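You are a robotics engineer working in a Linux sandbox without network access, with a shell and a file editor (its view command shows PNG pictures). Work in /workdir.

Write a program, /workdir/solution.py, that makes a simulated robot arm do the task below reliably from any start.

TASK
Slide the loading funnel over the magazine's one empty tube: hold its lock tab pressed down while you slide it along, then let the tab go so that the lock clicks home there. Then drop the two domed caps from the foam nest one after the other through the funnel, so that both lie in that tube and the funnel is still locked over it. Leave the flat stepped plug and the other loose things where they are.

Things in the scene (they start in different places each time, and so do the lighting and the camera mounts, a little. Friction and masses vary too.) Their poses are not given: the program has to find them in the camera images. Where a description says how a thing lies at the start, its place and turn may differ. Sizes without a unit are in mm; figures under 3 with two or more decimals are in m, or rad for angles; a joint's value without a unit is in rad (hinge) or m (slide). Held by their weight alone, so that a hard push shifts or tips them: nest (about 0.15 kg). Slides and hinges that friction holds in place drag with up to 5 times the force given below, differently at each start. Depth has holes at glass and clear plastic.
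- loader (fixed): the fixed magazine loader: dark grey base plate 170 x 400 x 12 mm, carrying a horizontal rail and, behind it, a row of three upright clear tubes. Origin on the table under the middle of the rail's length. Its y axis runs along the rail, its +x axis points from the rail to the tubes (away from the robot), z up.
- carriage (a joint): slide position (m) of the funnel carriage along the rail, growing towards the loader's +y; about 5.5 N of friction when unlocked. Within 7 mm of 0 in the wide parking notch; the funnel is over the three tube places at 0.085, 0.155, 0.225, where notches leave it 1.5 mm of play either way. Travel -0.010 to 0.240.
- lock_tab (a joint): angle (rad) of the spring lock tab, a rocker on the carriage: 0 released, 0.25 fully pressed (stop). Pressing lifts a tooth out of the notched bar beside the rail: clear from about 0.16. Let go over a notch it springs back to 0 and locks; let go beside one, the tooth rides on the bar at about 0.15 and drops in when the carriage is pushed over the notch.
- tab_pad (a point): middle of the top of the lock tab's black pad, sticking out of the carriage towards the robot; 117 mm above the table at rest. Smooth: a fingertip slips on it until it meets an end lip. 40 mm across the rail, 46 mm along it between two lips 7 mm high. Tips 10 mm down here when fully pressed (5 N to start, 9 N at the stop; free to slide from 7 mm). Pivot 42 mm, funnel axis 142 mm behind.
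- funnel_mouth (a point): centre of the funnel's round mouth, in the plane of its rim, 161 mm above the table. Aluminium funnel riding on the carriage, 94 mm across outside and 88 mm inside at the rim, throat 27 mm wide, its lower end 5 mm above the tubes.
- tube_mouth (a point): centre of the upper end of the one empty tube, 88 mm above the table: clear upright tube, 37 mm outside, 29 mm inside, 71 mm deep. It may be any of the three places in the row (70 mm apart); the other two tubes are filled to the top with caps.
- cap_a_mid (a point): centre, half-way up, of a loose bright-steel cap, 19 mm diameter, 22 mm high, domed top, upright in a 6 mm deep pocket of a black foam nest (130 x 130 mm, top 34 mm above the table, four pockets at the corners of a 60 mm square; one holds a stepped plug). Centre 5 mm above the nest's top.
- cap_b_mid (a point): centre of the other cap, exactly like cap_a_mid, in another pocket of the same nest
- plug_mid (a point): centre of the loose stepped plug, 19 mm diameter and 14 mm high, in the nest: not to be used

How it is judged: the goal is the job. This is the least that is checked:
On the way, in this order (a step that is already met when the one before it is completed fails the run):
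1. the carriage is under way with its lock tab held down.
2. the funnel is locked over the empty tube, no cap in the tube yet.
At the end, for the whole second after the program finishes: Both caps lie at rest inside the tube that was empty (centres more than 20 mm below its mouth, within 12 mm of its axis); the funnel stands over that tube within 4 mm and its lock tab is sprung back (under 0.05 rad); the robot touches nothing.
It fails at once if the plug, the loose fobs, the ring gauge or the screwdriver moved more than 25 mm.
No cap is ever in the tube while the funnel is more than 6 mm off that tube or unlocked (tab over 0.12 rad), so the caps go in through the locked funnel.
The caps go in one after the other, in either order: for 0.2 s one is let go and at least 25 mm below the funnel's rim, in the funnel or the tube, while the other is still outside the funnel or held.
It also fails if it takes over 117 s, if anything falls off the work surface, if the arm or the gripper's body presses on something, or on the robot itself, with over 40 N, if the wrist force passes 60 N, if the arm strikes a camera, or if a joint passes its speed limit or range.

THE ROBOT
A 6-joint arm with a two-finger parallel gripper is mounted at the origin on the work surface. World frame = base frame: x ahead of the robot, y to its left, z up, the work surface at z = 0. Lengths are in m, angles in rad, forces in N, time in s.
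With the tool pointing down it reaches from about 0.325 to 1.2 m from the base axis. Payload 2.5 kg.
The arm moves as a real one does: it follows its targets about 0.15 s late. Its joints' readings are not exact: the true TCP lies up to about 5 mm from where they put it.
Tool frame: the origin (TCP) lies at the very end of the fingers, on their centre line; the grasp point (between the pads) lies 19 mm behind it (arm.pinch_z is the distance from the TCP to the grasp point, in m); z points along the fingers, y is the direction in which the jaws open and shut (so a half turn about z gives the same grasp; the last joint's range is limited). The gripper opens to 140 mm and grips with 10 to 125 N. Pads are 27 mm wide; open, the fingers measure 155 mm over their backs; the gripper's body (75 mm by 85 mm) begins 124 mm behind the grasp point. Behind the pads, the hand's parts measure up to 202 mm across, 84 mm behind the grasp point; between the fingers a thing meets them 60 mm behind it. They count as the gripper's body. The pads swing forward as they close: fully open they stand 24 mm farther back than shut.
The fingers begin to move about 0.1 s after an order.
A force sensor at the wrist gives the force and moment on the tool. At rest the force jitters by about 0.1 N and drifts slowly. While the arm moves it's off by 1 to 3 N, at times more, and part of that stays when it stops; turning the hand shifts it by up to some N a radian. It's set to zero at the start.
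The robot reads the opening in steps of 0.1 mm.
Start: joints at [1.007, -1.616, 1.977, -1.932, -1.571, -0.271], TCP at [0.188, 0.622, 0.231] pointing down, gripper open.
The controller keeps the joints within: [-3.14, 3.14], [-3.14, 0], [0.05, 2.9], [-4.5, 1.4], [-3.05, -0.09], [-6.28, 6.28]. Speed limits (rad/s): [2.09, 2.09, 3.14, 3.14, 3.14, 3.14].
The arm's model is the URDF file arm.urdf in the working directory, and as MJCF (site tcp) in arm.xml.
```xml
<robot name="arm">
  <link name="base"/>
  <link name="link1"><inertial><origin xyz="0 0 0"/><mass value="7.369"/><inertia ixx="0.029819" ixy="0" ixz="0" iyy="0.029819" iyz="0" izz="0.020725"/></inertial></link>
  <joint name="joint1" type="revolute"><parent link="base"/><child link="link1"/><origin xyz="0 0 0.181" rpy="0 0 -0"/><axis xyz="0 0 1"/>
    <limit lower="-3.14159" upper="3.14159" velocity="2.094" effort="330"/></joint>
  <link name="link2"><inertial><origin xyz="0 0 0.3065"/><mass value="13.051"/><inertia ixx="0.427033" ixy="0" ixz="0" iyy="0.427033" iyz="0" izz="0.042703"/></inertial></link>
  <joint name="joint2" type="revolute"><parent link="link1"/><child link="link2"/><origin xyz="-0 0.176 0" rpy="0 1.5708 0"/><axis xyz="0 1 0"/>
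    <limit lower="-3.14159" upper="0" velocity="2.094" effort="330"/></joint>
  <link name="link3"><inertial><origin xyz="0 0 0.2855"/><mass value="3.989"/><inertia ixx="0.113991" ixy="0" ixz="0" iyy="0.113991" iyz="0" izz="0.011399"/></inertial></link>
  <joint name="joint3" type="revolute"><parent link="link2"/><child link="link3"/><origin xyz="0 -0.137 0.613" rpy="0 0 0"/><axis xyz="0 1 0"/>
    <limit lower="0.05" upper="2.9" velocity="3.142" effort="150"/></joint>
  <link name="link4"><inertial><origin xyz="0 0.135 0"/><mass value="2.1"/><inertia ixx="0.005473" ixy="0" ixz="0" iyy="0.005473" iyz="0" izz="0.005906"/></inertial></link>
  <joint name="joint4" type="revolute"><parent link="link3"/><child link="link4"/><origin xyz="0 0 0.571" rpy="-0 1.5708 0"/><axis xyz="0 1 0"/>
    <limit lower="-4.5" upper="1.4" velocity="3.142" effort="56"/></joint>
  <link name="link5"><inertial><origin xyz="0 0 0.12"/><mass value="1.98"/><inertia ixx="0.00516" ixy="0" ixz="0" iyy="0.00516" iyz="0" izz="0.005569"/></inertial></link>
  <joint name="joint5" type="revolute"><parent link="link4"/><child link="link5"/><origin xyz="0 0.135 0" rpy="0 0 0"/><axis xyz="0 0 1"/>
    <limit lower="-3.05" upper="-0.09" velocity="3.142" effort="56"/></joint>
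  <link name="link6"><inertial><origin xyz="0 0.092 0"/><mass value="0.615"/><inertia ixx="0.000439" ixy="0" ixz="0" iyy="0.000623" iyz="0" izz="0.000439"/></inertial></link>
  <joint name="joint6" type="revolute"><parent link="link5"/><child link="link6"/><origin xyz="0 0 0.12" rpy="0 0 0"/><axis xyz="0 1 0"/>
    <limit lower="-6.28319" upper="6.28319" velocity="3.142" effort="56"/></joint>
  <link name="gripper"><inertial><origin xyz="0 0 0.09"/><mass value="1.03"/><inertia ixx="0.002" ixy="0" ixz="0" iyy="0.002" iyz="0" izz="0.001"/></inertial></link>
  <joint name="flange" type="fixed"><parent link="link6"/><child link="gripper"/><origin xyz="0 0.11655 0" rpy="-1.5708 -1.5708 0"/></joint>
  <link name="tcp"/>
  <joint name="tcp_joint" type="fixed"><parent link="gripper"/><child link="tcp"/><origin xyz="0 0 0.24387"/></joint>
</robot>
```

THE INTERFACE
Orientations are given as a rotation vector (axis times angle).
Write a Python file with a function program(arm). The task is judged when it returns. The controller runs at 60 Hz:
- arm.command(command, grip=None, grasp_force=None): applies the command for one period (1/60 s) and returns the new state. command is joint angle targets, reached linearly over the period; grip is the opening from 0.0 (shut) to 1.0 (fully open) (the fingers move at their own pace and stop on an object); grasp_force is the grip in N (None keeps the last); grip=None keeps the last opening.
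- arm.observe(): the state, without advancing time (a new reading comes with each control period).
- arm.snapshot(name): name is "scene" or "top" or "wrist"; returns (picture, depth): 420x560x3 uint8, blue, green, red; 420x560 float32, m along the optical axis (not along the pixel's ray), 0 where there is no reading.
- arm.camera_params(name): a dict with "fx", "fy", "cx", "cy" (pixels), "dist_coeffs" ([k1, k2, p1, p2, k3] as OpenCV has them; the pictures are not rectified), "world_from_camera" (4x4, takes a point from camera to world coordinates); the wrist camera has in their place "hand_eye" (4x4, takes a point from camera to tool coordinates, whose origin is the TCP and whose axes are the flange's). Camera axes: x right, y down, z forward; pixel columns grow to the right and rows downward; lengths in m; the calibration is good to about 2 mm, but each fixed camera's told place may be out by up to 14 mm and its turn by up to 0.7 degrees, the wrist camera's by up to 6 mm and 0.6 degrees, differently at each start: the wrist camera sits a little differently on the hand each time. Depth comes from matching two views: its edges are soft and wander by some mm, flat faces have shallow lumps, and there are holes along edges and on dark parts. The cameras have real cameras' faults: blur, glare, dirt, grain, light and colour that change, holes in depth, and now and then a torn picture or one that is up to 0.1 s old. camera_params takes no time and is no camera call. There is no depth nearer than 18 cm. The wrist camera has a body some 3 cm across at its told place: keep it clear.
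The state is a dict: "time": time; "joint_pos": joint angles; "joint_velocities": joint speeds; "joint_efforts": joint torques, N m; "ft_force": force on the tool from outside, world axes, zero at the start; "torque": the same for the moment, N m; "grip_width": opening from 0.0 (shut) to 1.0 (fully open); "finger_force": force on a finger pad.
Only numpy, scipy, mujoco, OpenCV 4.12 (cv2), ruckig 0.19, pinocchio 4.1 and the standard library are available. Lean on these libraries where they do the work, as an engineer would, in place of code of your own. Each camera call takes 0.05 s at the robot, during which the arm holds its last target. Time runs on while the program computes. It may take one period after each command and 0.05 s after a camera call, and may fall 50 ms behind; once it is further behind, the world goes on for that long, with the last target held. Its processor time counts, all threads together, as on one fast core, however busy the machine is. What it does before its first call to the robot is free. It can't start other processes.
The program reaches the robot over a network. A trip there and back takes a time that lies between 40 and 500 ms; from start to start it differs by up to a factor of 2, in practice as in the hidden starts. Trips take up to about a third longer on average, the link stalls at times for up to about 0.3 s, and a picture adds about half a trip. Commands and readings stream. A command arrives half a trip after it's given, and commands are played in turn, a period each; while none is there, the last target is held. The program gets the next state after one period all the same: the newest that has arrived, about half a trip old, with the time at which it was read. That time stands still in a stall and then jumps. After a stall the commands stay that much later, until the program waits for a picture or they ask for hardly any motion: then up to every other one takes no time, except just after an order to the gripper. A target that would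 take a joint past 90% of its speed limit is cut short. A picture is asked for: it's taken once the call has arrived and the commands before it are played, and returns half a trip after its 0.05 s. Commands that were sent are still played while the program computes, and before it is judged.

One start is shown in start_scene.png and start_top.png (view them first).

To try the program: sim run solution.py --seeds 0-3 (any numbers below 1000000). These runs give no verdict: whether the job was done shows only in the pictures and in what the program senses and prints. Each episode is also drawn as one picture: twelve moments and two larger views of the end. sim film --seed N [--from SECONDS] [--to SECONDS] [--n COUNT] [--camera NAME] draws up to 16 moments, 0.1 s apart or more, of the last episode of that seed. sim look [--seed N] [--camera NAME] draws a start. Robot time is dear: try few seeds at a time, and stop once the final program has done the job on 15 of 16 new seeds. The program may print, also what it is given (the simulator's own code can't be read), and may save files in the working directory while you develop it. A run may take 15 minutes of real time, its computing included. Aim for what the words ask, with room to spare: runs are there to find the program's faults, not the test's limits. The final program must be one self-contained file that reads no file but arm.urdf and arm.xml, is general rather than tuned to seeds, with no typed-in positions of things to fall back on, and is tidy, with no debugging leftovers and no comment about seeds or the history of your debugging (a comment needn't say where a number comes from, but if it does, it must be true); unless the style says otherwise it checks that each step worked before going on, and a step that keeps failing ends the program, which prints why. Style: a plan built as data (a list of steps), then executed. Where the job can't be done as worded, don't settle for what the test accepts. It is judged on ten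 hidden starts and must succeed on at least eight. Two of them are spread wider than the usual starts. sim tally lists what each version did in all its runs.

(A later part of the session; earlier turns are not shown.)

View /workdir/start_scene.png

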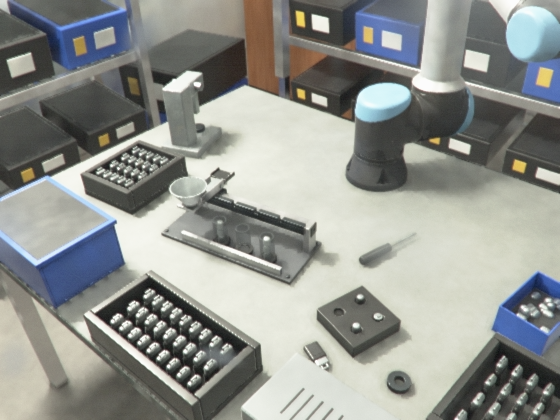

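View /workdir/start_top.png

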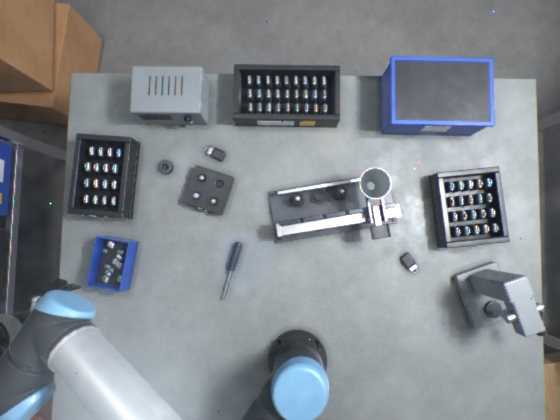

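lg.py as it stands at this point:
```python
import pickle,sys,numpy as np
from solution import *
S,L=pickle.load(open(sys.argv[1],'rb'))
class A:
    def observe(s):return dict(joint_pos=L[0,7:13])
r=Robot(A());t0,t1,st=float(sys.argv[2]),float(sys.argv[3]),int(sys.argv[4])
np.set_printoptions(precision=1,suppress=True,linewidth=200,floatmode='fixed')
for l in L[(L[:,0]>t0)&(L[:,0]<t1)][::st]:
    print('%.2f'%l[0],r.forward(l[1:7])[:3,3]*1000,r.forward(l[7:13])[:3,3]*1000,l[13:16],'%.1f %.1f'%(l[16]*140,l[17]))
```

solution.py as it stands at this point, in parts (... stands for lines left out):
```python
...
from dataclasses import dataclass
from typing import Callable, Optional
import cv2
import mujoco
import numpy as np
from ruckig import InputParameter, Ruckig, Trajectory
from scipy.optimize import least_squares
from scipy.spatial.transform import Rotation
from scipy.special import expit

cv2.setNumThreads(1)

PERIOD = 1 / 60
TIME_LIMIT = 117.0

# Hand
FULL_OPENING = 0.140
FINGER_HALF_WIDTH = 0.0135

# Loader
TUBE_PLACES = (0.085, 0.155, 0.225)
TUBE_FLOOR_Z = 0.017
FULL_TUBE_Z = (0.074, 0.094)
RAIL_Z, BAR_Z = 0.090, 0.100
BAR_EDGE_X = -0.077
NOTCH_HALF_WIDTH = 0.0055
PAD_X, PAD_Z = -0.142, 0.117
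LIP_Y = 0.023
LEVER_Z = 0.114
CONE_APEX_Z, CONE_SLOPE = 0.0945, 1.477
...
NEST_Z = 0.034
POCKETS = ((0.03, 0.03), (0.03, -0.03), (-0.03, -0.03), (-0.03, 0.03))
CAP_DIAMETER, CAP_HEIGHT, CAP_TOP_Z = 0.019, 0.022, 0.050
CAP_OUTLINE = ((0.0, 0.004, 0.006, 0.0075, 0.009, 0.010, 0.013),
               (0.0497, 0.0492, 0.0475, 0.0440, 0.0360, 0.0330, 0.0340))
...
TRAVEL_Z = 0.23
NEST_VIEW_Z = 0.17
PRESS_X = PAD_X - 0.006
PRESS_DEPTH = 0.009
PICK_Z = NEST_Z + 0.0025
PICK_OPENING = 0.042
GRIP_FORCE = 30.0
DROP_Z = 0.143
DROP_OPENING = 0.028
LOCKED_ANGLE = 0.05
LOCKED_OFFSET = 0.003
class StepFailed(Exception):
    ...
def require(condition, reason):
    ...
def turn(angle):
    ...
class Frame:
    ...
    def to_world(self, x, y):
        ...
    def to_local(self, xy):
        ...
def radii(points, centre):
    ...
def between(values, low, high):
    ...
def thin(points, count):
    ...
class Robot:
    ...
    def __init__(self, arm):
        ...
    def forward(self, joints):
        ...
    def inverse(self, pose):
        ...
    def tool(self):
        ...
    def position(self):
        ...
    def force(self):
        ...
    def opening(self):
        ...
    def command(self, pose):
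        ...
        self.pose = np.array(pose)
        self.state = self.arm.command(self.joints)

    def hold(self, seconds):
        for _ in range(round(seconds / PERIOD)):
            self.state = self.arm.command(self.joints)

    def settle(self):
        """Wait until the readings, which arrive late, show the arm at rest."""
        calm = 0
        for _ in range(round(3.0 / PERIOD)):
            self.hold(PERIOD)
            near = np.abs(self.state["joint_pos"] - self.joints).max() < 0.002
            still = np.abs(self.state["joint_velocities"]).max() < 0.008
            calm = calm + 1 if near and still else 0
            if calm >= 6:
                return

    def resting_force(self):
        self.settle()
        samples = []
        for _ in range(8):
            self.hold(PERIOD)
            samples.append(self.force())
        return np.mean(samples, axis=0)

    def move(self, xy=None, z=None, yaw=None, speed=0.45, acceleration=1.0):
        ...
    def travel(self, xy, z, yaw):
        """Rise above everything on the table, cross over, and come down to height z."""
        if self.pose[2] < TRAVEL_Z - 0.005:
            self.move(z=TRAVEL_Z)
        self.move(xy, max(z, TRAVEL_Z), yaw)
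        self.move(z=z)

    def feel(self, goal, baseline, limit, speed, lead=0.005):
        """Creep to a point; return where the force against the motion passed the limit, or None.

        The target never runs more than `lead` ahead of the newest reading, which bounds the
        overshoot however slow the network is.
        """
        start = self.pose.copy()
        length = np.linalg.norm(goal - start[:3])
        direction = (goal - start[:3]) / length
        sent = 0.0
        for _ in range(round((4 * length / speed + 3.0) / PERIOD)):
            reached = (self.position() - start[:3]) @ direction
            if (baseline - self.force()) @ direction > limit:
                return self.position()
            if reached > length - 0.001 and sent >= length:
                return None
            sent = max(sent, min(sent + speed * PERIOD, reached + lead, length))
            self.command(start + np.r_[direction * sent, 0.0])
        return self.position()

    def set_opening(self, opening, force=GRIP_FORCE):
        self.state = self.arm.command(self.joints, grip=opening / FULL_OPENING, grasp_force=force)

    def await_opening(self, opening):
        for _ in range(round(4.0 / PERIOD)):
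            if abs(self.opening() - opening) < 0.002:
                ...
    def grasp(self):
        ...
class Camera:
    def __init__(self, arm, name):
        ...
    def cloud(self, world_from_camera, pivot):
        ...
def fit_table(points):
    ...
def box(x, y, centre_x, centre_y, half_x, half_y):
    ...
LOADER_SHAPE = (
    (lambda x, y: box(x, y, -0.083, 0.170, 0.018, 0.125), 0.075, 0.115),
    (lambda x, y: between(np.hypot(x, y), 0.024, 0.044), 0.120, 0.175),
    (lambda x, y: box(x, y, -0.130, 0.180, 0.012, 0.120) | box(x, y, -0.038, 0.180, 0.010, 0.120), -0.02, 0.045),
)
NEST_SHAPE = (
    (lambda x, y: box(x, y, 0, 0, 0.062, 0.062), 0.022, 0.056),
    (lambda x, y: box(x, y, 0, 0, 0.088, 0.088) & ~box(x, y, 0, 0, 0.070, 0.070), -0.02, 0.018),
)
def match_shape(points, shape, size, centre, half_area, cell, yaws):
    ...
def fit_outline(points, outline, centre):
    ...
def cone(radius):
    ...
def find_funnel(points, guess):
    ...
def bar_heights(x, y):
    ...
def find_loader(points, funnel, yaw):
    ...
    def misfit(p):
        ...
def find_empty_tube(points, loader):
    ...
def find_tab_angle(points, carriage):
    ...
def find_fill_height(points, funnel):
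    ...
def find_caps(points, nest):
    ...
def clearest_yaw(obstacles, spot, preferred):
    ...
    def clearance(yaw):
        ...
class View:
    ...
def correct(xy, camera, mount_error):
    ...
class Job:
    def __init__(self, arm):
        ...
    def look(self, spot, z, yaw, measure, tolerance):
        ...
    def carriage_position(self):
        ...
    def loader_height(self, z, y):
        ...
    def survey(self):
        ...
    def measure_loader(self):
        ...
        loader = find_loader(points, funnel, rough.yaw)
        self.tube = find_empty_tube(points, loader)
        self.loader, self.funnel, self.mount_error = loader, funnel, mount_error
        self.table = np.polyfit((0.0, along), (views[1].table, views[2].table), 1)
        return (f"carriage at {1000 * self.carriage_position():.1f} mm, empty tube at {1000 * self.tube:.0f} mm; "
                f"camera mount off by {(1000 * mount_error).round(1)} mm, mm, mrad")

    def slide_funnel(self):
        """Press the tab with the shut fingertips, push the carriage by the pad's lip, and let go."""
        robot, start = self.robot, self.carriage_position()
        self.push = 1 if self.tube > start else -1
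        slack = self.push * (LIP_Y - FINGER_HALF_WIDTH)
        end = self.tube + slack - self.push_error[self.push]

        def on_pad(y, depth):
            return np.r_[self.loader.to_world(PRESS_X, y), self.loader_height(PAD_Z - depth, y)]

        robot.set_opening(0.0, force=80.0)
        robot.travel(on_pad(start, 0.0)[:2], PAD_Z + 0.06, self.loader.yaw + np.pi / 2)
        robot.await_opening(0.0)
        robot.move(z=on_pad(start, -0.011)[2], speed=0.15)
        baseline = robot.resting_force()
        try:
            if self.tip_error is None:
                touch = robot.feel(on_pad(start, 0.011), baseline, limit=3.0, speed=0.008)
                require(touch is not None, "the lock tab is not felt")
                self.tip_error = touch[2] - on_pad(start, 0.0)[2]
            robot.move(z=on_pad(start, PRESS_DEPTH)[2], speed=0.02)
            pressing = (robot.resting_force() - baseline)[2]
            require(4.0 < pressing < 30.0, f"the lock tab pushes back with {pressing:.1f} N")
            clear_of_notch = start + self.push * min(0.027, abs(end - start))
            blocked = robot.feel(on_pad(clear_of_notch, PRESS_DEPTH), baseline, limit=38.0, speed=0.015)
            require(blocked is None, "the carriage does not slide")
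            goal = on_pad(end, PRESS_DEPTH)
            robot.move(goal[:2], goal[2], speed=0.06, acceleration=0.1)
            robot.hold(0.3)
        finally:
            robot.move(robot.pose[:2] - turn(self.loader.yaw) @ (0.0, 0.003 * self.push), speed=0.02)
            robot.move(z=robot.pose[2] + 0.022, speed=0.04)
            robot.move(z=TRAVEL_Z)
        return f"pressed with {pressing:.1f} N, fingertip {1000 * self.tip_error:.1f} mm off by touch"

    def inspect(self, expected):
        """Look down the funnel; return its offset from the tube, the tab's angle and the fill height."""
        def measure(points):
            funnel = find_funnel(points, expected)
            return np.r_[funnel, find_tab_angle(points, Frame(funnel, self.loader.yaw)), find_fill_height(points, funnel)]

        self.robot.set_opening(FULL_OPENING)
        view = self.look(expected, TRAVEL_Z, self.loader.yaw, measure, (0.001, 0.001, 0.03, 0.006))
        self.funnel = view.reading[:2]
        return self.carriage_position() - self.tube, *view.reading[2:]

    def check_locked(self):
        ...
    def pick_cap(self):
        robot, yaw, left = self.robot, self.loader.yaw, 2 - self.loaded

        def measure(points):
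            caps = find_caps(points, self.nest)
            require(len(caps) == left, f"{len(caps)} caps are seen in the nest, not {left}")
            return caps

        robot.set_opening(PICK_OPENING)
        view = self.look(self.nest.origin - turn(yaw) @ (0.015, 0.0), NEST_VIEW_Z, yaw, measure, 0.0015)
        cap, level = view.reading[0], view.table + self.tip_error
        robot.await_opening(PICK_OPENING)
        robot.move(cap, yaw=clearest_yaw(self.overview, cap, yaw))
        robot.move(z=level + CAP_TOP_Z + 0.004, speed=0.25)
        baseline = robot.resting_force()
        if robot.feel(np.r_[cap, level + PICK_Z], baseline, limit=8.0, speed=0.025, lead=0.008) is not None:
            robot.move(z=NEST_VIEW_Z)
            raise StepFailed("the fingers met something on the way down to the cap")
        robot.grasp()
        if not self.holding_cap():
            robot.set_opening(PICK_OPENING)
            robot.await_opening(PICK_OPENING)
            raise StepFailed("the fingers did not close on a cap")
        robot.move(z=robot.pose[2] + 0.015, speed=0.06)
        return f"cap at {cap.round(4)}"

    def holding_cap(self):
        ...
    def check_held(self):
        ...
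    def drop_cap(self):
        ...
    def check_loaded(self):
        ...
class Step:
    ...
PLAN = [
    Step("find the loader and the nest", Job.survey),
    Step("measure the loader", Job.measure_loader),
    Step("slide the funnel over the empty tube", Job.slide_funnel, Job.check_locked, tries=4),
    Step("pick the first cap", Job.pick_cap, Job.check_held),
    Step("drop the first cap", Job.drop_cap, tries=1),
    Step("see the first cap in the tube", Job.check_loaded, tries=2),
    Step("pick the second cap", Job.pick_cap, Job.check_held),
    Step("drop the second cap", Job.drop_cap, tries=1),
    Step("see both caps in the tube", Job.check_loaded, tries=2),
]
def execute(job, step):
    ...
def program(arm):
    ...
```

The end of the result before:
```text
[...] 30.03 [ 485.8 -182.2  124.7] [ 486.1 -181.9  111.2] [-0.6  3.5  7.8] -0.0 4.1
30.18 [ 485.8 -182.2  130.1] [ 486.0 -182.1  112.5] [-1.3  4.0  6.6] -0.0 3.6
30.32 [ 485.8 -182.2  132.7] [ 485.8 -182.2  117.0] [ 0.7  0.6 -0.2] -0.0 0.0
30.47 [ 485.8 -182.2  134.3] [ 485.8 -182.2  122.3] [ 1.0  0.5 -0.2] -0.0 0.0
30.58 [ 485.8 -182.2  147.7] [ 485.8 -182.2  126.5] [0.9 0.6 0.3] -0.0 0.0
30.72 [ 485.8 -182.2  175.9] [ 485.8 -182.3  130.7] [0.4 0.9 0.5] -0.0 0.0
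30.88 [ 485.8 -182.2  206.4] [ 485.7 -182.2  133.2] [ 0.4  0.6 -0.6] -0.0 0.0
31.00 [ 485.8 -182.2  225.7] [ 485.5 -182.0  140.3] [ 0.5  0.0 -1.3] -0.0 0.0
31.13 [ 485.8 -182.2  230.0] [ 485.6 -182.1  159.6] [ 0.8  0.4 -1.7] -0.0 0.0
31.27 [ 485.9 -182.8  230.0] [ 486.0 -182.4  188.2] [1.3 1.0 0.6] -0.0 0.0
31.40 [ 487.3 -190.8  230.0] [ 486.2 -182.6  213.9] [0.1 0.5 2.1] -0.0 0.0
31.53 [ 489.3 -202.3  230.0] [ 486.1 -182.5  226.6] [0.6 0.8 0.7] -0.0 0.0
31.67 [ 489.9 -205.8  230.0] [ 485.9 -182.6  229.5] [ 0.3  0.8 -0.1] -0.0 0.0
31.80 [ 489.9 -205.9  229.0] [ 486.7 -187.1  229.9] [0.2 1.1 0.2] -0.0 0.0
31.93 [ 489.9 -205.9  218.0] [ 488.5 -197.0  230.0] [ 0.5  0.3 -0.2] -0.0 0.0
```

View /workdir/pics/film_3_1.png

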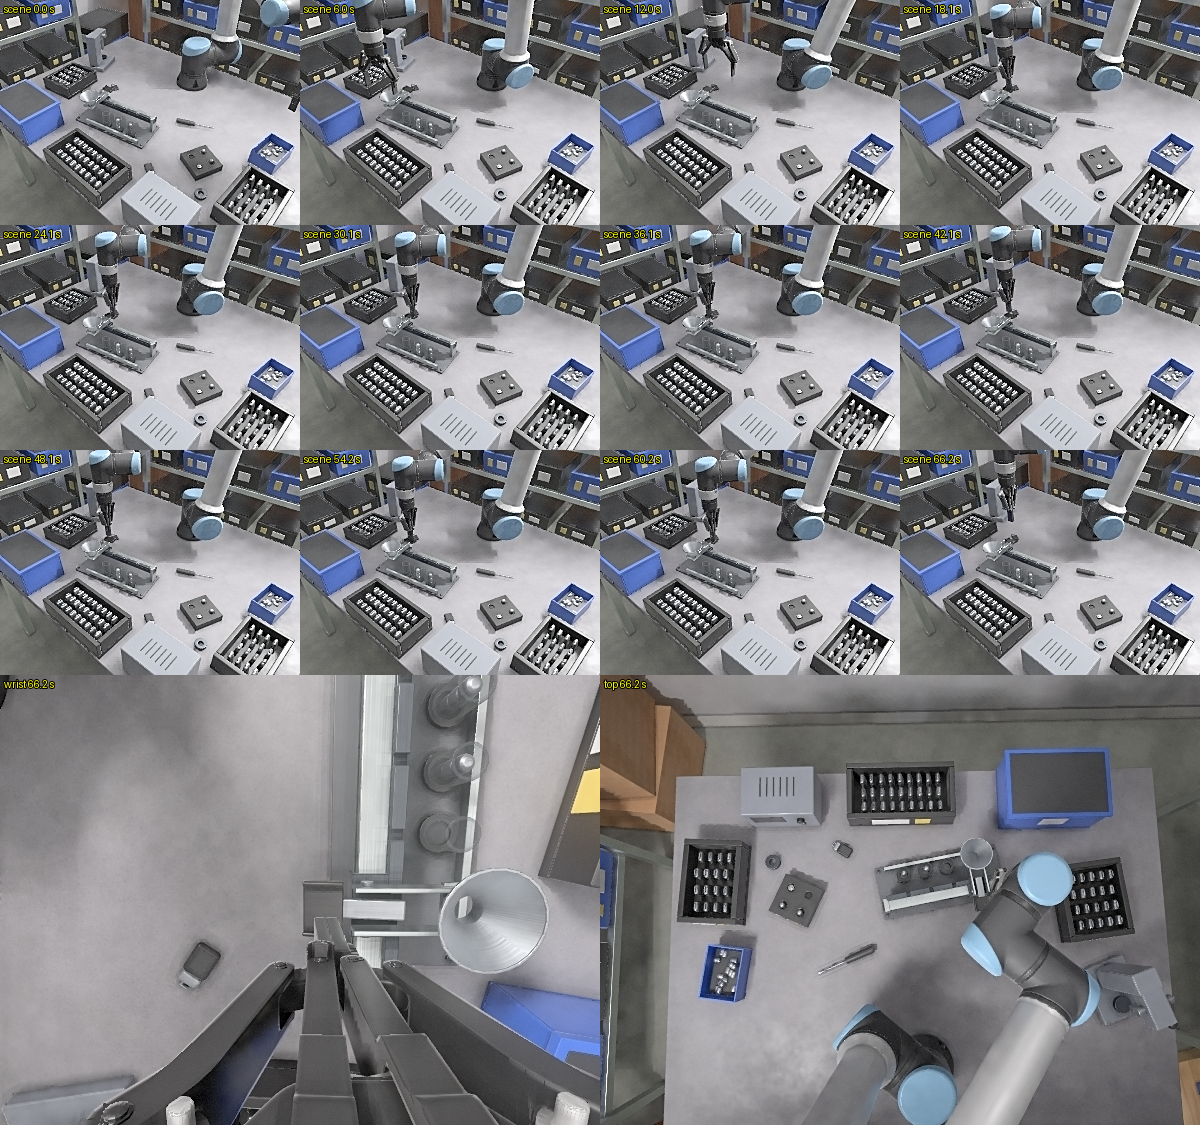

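```bash
cd /workdir; cat > ed.py <<'E'
import re
s=open('solution.py').read()
def sub(a,b,new):
    global s
    i=s.index(a);j=s.index(b,i);s=s[:i]+new+s[j:]
def rep(a,b):
    global s
    assert s.count(a)==1,a
    s=s.replace(a,b)
def save(): open('solution.py','w').write(s)
E
cat > e1.py <<'E'
from ed import *
sub('    def settle(self','    def resting_force','''    def settle(self, loaded=False):
        """Wait until the readings, which arrive late, show the arm at rest (under load: short of its target)."""
        if loaded:
            self.hold(READING_DELAY)
        since = self.state["time"]
        for _ in range(round(3.0 / PERIOD)):
            self.hold(PERIOD)
            near = loaded or np.abs(self.state["joint_pos"] - self.joints).max() < 0.002
            if not near or np.abs(self.state["joint_velocities"]).max() > 0.008:
                since = self.state["time"]
            elif self.state["time"] - since > 0.1:
                return

    def give(self):
        """How far the load holds the hand away from its target, once at rest."""
        self.settle(loaded=True)
        return self.pose[:3] - self.position()

''')
sub('    def feel(self','    def set_opening','''    def feel(self, goal, baseline, limit, speed, lead=0.005):
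        """Creep from rest to a point; return where the hand was stopped, or None if it got there.

        It stops when the force against the motion passes the limit. The target never runs more
        than `lead` ahead of the newest reading, which bounds the overshoot on a slow network.
        """
        start, origin = self.pose.copy(), self.position()
        length = np.linalg.norm(goal - start[:3])
        direction = (goal - start[:3]) / length
        sent = 0.0
        for _ in range(round((length / min(speed, lead) + 2.0) / PERIOD)):
            if (baseline - self.force()) @ direction > limit:
                break
            if sent >= length:
                return None
            reached = (self.position() - origin) @ direction
            sent = max(sent, min(sent + speed * PERIOD, reached + lead, length))
            self.command(start + np.r_[direction * sent, 0.0])
        return self.position()

''')
sub('    def slide_funnel','    def inspect','''    def on_pad(self, y, depth):
        """Fingertip place on the tab's pad, at y along the loader and a depth below the pad's rest."""
        return np.r_[self.loader.to_world(PRESS_X, y), self.loader_height(PAD_Z - depth, y)]

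    def press_tab(self, y):
        """Come down on the pad by feel and press it; return the force reading from before the touch."""
        robot = self.robot
        robot.move(z=self.on_pad(y, -0.011)[2], speed=0.15)
        baseline = robot.resting_force()
        touch = robot.feel(self.on_pad(y, 0.016), baseline, limit=3.0, speed=0.008)
        require(touch is not None, "the lock tab is not felt")
        depth = self.on_pad(y, 0.0)[2] - touch[2]
        if self.tip_error is None:
            self.tip_error = -depth
        else:
            require(depth > -0.002, "the fingertips landed on a lip")
        robot.move(z=self.on_pad(y, PRESS_DEPTH)[2], speed=0.02)
        robot.settle(loaded=True)
        pressing = (robot.force() - baseline)[2]
        require(4.0 < pressing < 25.0, f"the lock tab pushes back with {pressing:.1f} N")
        return baseline

    def push_carriage(self, start, baseline):
        """Push the pad's lip along, measuring between stages how far the arm gives and making up for it."""
        robot, sign = self.robot, self.push
        at_lip = start + sign * (LIP_Y - FINGER_HALF_WIDTH)
        distance = abs(self.tube - start) - sign * self.push_error[sign]

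        def target(slid):
            return self.on_pad(at_lip + sign * slid, PRESS_DEPTH) + robot.give()

        goal = self.on_pad(at_lip + sign * min(0.003, distance), PRESS_DEPTH)
        robot.move(goal[:2], goal[2], speed=0.02)
        if distance > 0.025:
            blocked = robot.feel(target(0.018), baseline, limit=40.0, speed=0.012, lead=0.004)
            require(blocked is None, "the carriage does not slide")
            goal = target(distance - 0.004)
            robot.move(goal[:2], goal[2], speed=0.06, acceleration=0.1)
        goal = target(distance)
        robot.move(goal[:2], goal[2], speed=0.01)
        robot.settle(loaded=True)
        return np.linalg.norm((robot.force() - baseline)[:2])

    def slide_funnel(self):
        """Press the tab with the shut fingertips, push the carriage to the tube, and let the tab go."""
        robot = self.robot
        if self.funnel is None:
            self.relocate_funnel()
        start = self.carriage_position()
        self.push = 1 if self.tube > start else -1
        robot.set_opening(0.0, force=80.0)
        robot.travel(self.on_pad(start, 0.0)[:2], TRAVEL_Z, self.loader.yaw + np.pi / 2)
        robot.await_opening(0.0)
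        self.funnel = None
        try:
            pushing = self.push_carriage(start, self.press_tab(start))
        finally:
            off_lip = robot.position()[:2] - turn(self.loader.yaw) @ (0.0, 0.0005 * self.push)
            robot.move(off_lip, robot.position()[2] + 0.001, speed=0.02)
            robot.move(z=robot.pose[2] + 0.020, speed=0.04)
            robot.move(z=TRAVEL_Z)
        return f"pushed with {pushing:.0f} N"

    def relocate_funnel(self):
        """Find the funnel anywhere along the rail, after a slide that was broken off."""
        def measure(points):
            wall = self.loader.to_local(points[between(points[:, 2], 0.135, 0.165), :2])
            wall = wall[box(*wall.T, 0.0, 0.115, 0.03, 0.175)]
            require(len(wall) > 100, "the funnel is not seen")
            return find_funnel(points, self.loader.to_world(0.0, np.median(wall[:, 1])))

        self.funnel = self.look(self.loader.to_world(0.0, 0.115), 0.25, self.loader.yaw, measure, 0.001).reading

''')
rep('TIME_LIMIT = 117.0\n','READING_DELAY = 0.8     # network trip plus the arm\'s lag, on a slow link\n')
rep('''level + PICK_Z], baseline, limit=8.0, speed=0.025, lead=0.008) is not None:''','''level + PICK_Z], baseline, limit=8.0, speed=0.025, lead=0.008) is not None:''')
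save()
E
python e1.py
cat solution.py > dev.py; cat >> dev.py <<'E'
_pt=Job.press_tab
def _p2(s,y):
    b=_pt(s,y);print('tip',s.tip_error, s.on_pad(y,0))
    print(s.robot.feel(s.on_pad(y,.015),b,14,.002,.0012));s.robot.move(z=s.on_pad(y,PRESS_DEPTH)[2],speed=.02);return b
Job.press_tab=_p2
E
cat rec.py >> dev.py; sim run dev.py --seeds 1;python lg.py d/r_382997.pkl 17 38 10
```

```text
seed 1: ran (64.69 s, 1.02 s of it while the program computed)
  peaks (forces smoothed over 0.04 s; joint_speed as a share of its limit): {'wrist_N': 26.62, 'joint_speed': 0.64}
  printed:
      0.0 s  find the loader and the nest: loader at [ 0.632 -0.174], turned 0.21 (match 0.97); nest at [0.515 0.395] (match 0.97)
     11.4 s  measure the loader: carriage at -3.4 mm, empty tube at 85 mm; camera mount off by [ 2.1 -4.  -0.5] mm, mm, mrad
    tip -0.0005889649906291733 [ 0.48999289 -0.20586898  0.11969494]
    [ 0.49035804 -0.20613328  0.1088318 ]
     33.9 s  slide the funnel over the empty tube: pushed with 13 N; funnel 0.1 mm off the tube, tab at 0.000 rad, seen down to 18 mm
     44.3 s  pick the first cap: try 1 failed: the fingers did not close on a cap
     53.7 s  pick the first cap: try 2 failed: the fingers did not close on a cap
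     63.0 s  pick the first cap: try 3 failed: the fingers did not close on a cap
    Stopped: could not pick the first cap.
    d/r_382997.pkl
seed 1 drawn, picture: /workdir/pics/film_4_1.png
1 run
17.01 [ 490.0 -205.9  121.4] [ 490.0 -205.9  125.5] [0.4 0.5 0.1] 0.0 0.0
17.19 [ 490.0 -205.9  120.1] [ 490.0 -205.9  124.0] [ 0.4  0.9 -0.2] 0.0 0.0
17.35 [ 490.0 -205.9  118.8] [ 490.0 -205.8  122.7] [ 0.4  0.5 -0.3] 0.0 0.0
17.51 [ 490.0 -205.9  117.4] [ 490.0 -205.8  121.4] [ 0.6  0.6 -0.3] 0.0 0.0
17.68 [ 490.0 -205.9  116.1] [ 490.0 -205.9  120.1] [ 0.2  0.6 -0.0] 0.0 0.0
17.84 [ 490.0 -205.9  114.5] [ 490.1 -206.0  119.0] [-1.7  2.2  5.2] -0.0 2.6
18.01 [ 490.0 -205.9  111.2] [ 490.1 -206.0  117.7] [-2.4  1.8  5.7] -0.0 2.9
18.19 [ 490.0 -205.9  110.7] [ 490.0 -206.0  116.3] [-2.8  1.5  6.4] -0.0 3.2
18.32 [ 490.0 -205.9  110.7] [ 490.0 -206.1  115.0] [-3.3  1.9  6.7] -0.0 3.5
18.49 [ 490.0 -205.9  110.7] [ 490.1 -206.0  112.0] [-3.1  1.9  7.5] -0.0 3.9
18.68 [ 490.0 -205.9  110.7] [ 490.1 -206.1  111.1] [-2.7  2.0  7.5] -0.0 4.0
18.85 [ 490.0 -205.9  110.7] [ 490.1 -206.0  111.0] [-2.6  2.3  7.8] -0.0 4.0
19.02 [ 490.0 -205.9  110.7] [ 490.1 -206.0  111.0] [-2.7  2.1  7.6] -0.0 4.0
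19.15 [ 490.0 -205.9  110.3] [ 490.1 -206.0  111.0] [-2.7  2.1  7.6] -0.0 4.0
19.35 [ 490.0 -205.9  110.0] [ 490.1 -206.0  111.0] [-2.8  2.3  7.6] -0.0 4.0
19.51 [ 490.0 -205.9  109.7] [ 490.1 -206.1  110.9] [-2.7  2.2  7.8] -0.0 4.1
19.68 [ 490.0 -205.9  109.3] [ 490.2 -206.1  110.6] [-2.9  2.2  7.8] -0.0 4.1
19.82 [ 490.0 -205.9  109.0] [ 490.1 -206.0  110.3] [-2.5  2.2  8.0] -0.0 4.1
20.01 [ 490.0 -205.9  108.7] [ 490.2 -206.1  110.0] [-2.4  2.5  8.0] -0.0 4.2
20.18 [ 490.0 -205.9  108.3] [ 490.2 -206.0  109.7] [-2.4  2.7  8.3] -0.0 4.2
20.34 [ 490.0 -205.9  108.0] [ 490.2 -206.0  109.3] [-2.0  2.7  8.3] -0.0 4.3
20.52 [ 490.0 -205.9  107.7] [ 490.3 -206.1  109.0] [-1.9  2.8  8.4] -0.0 4.3
20.68 [ 490.0 -205.9  107.4] [ 490.3 -206.1  108.9] [-3.2  4.1 13.1] -0.0 6.7
20.82 [ 490.0 -205.9  108.8] [ 490.4 -206.1  108.7] [-4.8  5.5 17.4] -0.0 8.9
21.02 [ 490.0 -205.9  110.7] [ 490.5 -206.2  108.5] [-6.7  7.0 22.6] -0.0 11.6
21.18 [ 489.6 -203.7  110.7] [ 490.6 -206.3  108.5] [-7.4  7.6 23.6] -0.0 12.3
21.32 [ 489.0 -200.4  110.7] [ 490.2 -206.0  109.3] [-2.3  2.6  7.9] -0.0 4.2
21.52 [ 488.5 -197.2  110.7] [ 490.1 -205.7  110.9] [-2.6 -1.4  7.6] -0.0 4.0
21.66 [ 487.9 -193.9  110.7] [ 490.1 -204.3  111.4] [-0.8 -3.4  7.8] -0.0 3.9
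21.81 [ 487.8 -193.6  110.7] [ 489.6 -201.6  111.5] [-0.3 -3.5  8.1] -0.0 3.9
22.01 [ 487.8 -193.6  110.7] [ 489.0 -197.6  111.5] [-0.3 -3.3  7.4] -0.0 3.9
22.19 [ 487.8 -193.6  110.7] [ 488.7 -195.7  112.0] [  0.5 -11.4   6.9] -0.0 8.3
22.35 [ 487.8 -193.6  110.7] [ 488.7 -195.3  112.0] [  0.5 -11.8   7.1] -0.0 8.3
22.52 [ 487.8 -193.6  110.7] [ 488.6 -195.2  111.9] [  0.4 -11.9   6.9] -0.0 8.3
22.68 [ 487.7 -193.2  110.6] [ 488.6 -195.2  111.9] [  0.6 -11.8   7.0] -0.0 8.3
22.83 [ 487.3 -191.2  110.5] [ 488.6 -195.2  111.9] [  0.5 -11.7   6.9] -0.0 8.3
23.01 [ 487.0 -189.6  110.4] [ 488.7 -195.2  112.0] [  0.6 -11.7   6.9] -0.0 8.3
23.17 [ 486.9 -189.1  110.3] [ 488.5 -194.6  111.9] [  0.9 -12.0   7.0] -0.0 8.4
23.32 [ 486.6 -187.6  110.2] [ 488.2 -192.9  111.8] [  0.8 -11.6   7.2] -0.0 8.6
23.52 [ 486.2 -186.0  110.1] [ 487.9 -191.4  111.7] [  1.5 -11.7   7.2] -0.0 8.8
23.66 [ 486.0 -185.2  110.0] [ 487.8 -190.7  111.7] [  1.4 -11.9   7.5] -0.0 8.9
23.86 [ 485.7 -183.8  109.9] [ 487.5 -189.0  111.6] [  1.6 -11.5   7.6] -0.0 9.1
24.02 [ 485.4 -182.3  109.8] [ 487.2 -187.6  111.5] [  2.2 -11.2   7.6] -0.0 9.3
24.18 [ 485.2 -181.3  109.7] [ 487.1 -186.7  111.4] [  2.1 -11.4   8.0] -0.0 9.4
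24.35 [ 485.0 -180.0  109.6] [ 486.8 -185.4  111.4] [  2.4 -11.7   8.3] -0.0 9.6
24.52 [ 484.7 -178.6  109.5] [ 486.5 -183.9  111.2] [  2.9 -11.0   7.8] -0.0 9.6
24.68 [ 484.4 -177.5  109.4] [ 486.3 -182.8  111.2] [  3.1 -11.2   8.2] -0.0 9.7
24.85 [ 484.3 -177.1  109.4] [ 486.0 -181.4  111.1] [  3.5 -11.3   8.4] -0.0 9.8
25.01 [ 484.3 -177.1  109.4] [ 485.8 -180.2  111.0] [  3.8 -11.3   8.3] -0.0 9.8
25.18 [ 484.3 -177.1  109.4] [ 485.7 -179.3  111.0] [  4.0 -10.9   8.5] -0.0 9.8
25.34 [ 484.3 -177.1  109.4] [ 485.6 -178.9  110.9] [  3.8 -11.0   8.4] -0.0 9.9
25.49 [ 484.3 -177.1  109.4] [ 485.6 -178.9  110.9] [  3.8 -11.1   8.3] -0.0 9.9
25.68 [ 484.3 -177.1  109.4] [ 485.6 -178.9  110.9] [  3.7 -11.1   8.5] -0.0 9.9
25.86 [ 484.2 -176.2  109.4] [ 485.6 -178.9  110.9] [  3.7 -11.0   8.3] -0.0 9.9
26.02 [ 483.5 -172.6  109.3] [ 485.6 -178.9  110.9] [  3.7 -11.0   8.3] -0.0 9.9
26.18 [ 482.4 -166.3  109.3] [ 485.6 -178.8  110.9] [  3.8 -11.1   8.4] -0.0 9.9
26.33 [ 480.7 -157.5  109.3] [ 485.4 -177.5  110.9] [  4.1 -11.3   8.4] -0.0 9.9
26.52 [ 478.9 -147.6  109.2] [ 484.6 -173.4  110.9] [  3.7 -11.7   8.2] -0.0 9.9
26.68 [ 477.1 -137.8  109.1] [ 483.6 -167.7  110.9] [  3.8 -11.7   8.5] -0.0 10.0
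26.80 [ 475.4 -128.1  109.1] [ 482.4 -161.3  110.8] [  3.6 -11.7   8.7] -0.0 10.0
27.01 [ 473.9 -120.0  109.0] [ 480.3 -149.4  110.8] [  4.3 -10.9   8.6] -0.0 10.0
27.18 [ 472.9 -114.6  109.0] [ 479.0 -142.3  110.7] [  4.5 -11.7   8.4] -0.0 9.9
27.36 [ 472.4 -112.0  109.0] [ 477.6 -134.3  110.7] [  4.6 -11.4   8.4] -0.0 10.0
27.52 [ 472.4 -111.6  109.0] [ 476.1 -125.9  110.7] [  4.9 -11.3   8.9] -0.0 10.0
27.68 [ 472.4 -111.6  109.0] [ 475.0 -119.4  110.6] [  5.5 -11.1   8.9] 0.0 9.9
27.80 [ 472.4 -111.6  109.0] [ 474.3 -116.0  110.6] [  5.1 -10.8   8.5] 0.0 9.9
27.98 [ 472.4 -111.6  109.0] [ 473.9 -113.6  110.6] [  5.5 -10.7   8.6] 0.0 9.9
28.17 [ 472.4 -111.6  109.0] [ 473.9 -113.3  110.6] [  5.5 -10.6   8.6] 0.0 9.9
28.35 [ 472.4 -111.6  109.0] [ 473.8 -113.2  110.6] [  5.6 -10.7   8.7] 0.0 10.0
28.52 [ 472.3 -111.2  109.0] [ 473.9 -113.3  110.6] [  5.6 -10.9   8.7] 0.0 10.0
28.68 [ 471.9 -109.6  108.9] [ 473.9 -113.3  110.6] [  5.5 -10.5   8.5] 0.0 10.0
28.86 [ 471.4 -108.0  108.9] [ 473.9 -113.3  110.6] [  5.6 -10.8   8.7] 0.0 10.0
29.02 [ 471.4 -107.8  108.9] [ 473.7 -112.5  110.6] [  6.2 -10.6   8.6] 0.0 9.9
29.18 [ 471.4 -107.8  108.9] [ 473.4 -111.1  110.6] [  6.4 -10.5   8.7] 0.0 9.8
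29.35 [ 471.4 -107.8  108.9] [ 473.1 -109.7  110.6] [  7.2 -10.4   8.4] 0.0 9.6
29.52 [ 471.4 -107.8  108.9] [ 473.1 -109.5  110.6] [  7.2 -10.4   8.6] 0.0 9.6
29.68 [ 471.4 -107.8  108.9] [ 473.1 -109.4  110.7] [  7.4 -10.4   8.4] 0.0 9.6
29.85 [ 471.4 -107.8  108.9] [ 473.1 -109.4  110.6] [  7.4 -10.4   8.6] 0.0 9.6
30.01 [ 472.7 -109.3  110.9] [ 473.1 -109.4  110.7] [  7.3 -10.3   8.7] 0.0 9.6
30.17 [ 473.2 -109.9  111.8] [ 473.1 -109.4  110.6] [  7.4 -10.4   8.5] 0.0 9.6
30.34 [ 473.2 -109.9  117.1] [ 473.2 -109.7  111.0] [ 4.8 -7.8  7.8] 0.0 8.2
30.50 [ 473.2 -109.9  123.7] [ 473.4 -110.1  111.8] [-0.9 -0.2  7.6] -0.0 5.3
30.69 [ 473.2 -109.9  130.3] [ 473.4 -110.1  113.0] [-1.4  0.7  6.6] -0.0 4.4
30.85 [ 473.2 -109.9  131.8] [ 473.4 -110.1  118.0] [-0.3  0.4  4.9] -0.0 3.1
31.02 [ 473.2 -109.9  141.7] [ 473.2 -110.1  124.2] [ 0.8 -1.5 -1.2] 0.0 0.9
31.18 [ 473.2 -109.9  174.9] [ 473.2 -110.0  130.0] [0.6 0.7 0.4] 0.0 0.0
31.35 [ 473.2 -109.9  212.2] [ 473.1 -109.9  132.4] [ 0.5  0.5 -0.3] 0.0 0.0
31.52 [ 473.2 -109.9  229.0] [ 472.9 -109.8  145.4] [ 0.3  1.0 -1.2] 0.0 0.0
31.68 [ 473.2 -109.9  230.0] [ 473.3 -110.0  178.0] [ 0.4 -0.1 -0.8] 0.0 0.0
31.86 [ 475.2 -110.3  230.0] [ 473.6 -110.2  213.4] [0.2 0.1 1.5] 0.0 0.0
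31.97 [ 482.7 -111.8  230.0] [ 473.6 -110.2  225.1] [0.3 0.9 1.0] 0.0 0.0
32.17 [ 495.6 -114.4  230.0] [ 473.5 -110.0  229.8] [ 0.3  0.4 -0.1] 28.6 0.0
32.34 [ 511.0 -117.5  230.0] [ 476.0 -110.5  230.0] [-0.1  0.6  0.5] 70.3 0.0
32.52 [ 526.5 -120.5  230.0] [ 484.5 -112.2  230.0] [0.3 0.1 0.3] 116.1 0.0
32.67 [ 540.8 -123.4  230.0] [ 496.1 -114.5  230.1] [-0.3  0.0  0.1] 139.9 0.0
32.86 [ 550.1 -125.3  230.0] [ 512.7 -117.9  230.1] [-0.5  0.2  1.1] 139.9 0.0
33.02 [ 553.8 -126.0  230.0] [ 527.0 -120.7  230.1] [-1.6  0.2  0.8] 139.9 0.0
33.18 [ 554.0 -126.0  230.0] [ 539.9 -123.3  230.0] [-0.6 -0.4  0.6] 139.9 0.0
33.35 [ 554.0 -126.0  230.0] [ 549.2 -125.1  230.0] [-1.2 -0.3  0.0] 139.9 0.0
33.52 [ 554.0 -126.0  230.0] [ 553.3 -125.9  230.0] [-1.8  0.3  0.0] 139.9 0.0
33.68 [ 554.0 -126.0  230.0] [ 553.9 -126.0  229.9] [-1.4 -0.2  0.2] 139.9 0.0
33.82 [ 554.0 -126.0  230.0] [ 554.0 -126.0  230.0] [-1.4 -0.0  0.0] 139.9 0.0
35.08 [ 553.8 -125.1  230.0] [ 554.0 -126.0  230.0] [-1.5 -0.1 -0.0] 139.9 0.0
35.23 [ 549.7 -108.6  230.0] [ 554.1 -126.0  230.0] [-1.4 -0.0 -0.0] 139.9 0.0
35.41 [539.1 -65.5 230.0] [ 554.0 -126.0  230.0] [-1.4 -0.2  0.1] 139.9 0.0
35.57 [522.5   1.4 230.0] [ 553.7 -124.4  230.0] [-1.5 -1.1 -0.2] 107.3 0.0
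35.73 [504.5  74.2 230.0] [ 550.1 -109.8  230.0] [-1.2 -2.2  0.1] 67.6 0.0
35.91 [486.5 147.0 230.0] [539.4 -64.6 230.0] [-1.5 -1.1  1.2] 42.0 0.0
36.08 [468.5 219.8 230.0] [523.1   3.4 230.1] [-1.7 -0.6 -0.1] 42.0 0.0
36.24 [451.4 288.9 230.0] [506.4  71.8 230.1] [-1.5  0.1 -0.0] 42.0 0.0
36.41 [439.6 336.6 230.0] [488.5 144.3 230.1] [-0.4 -1.8  0.2] 42.0 0.0
36.58 [434.5 357.3 230.0] [470.6 216.9 230.1] [-2.1  0.1  0.8] 42.0 0.0
36.73 [434.0 359.3 230.0] [454.4 281.3 230.2] [-1.6  1.7 -0.1] 42.0 0.0
36.88 [434.0 359.3 222.1] [442.6 326.6 230.1] [-2.4  0.4 -0.2] 42.0 0.0
37.06 [434.0 359.3 195.7] [435.6 353.1 230.1] [-2.4  0.7  0.0] 42.0 0.0
37.24 [434.0 359.3 173.4] [434.1 358.8 229.1] [-1.4 -0.1  0.7] 42.0 0.0
37.41 [434.0 359.3 170.0] [434.3 359.4 217.8] [-1.2  0.9  1.9] 42.0 0.0
37.58 [434.0 359.3 170.0] [434.1 359.4 192.7] [-0.8  0.1 -0.3] 42.0 0.0
37.74 [434.0 359.3 170.0] [433.8 359.2 174.3] [-1.2  0.0 -1.5] 42.0 0.0
37.92 [434.0 359.3 170.0] [433.9 359.3 170.3] [-1.4 -0.0  0.2] 42.0 0.0
```

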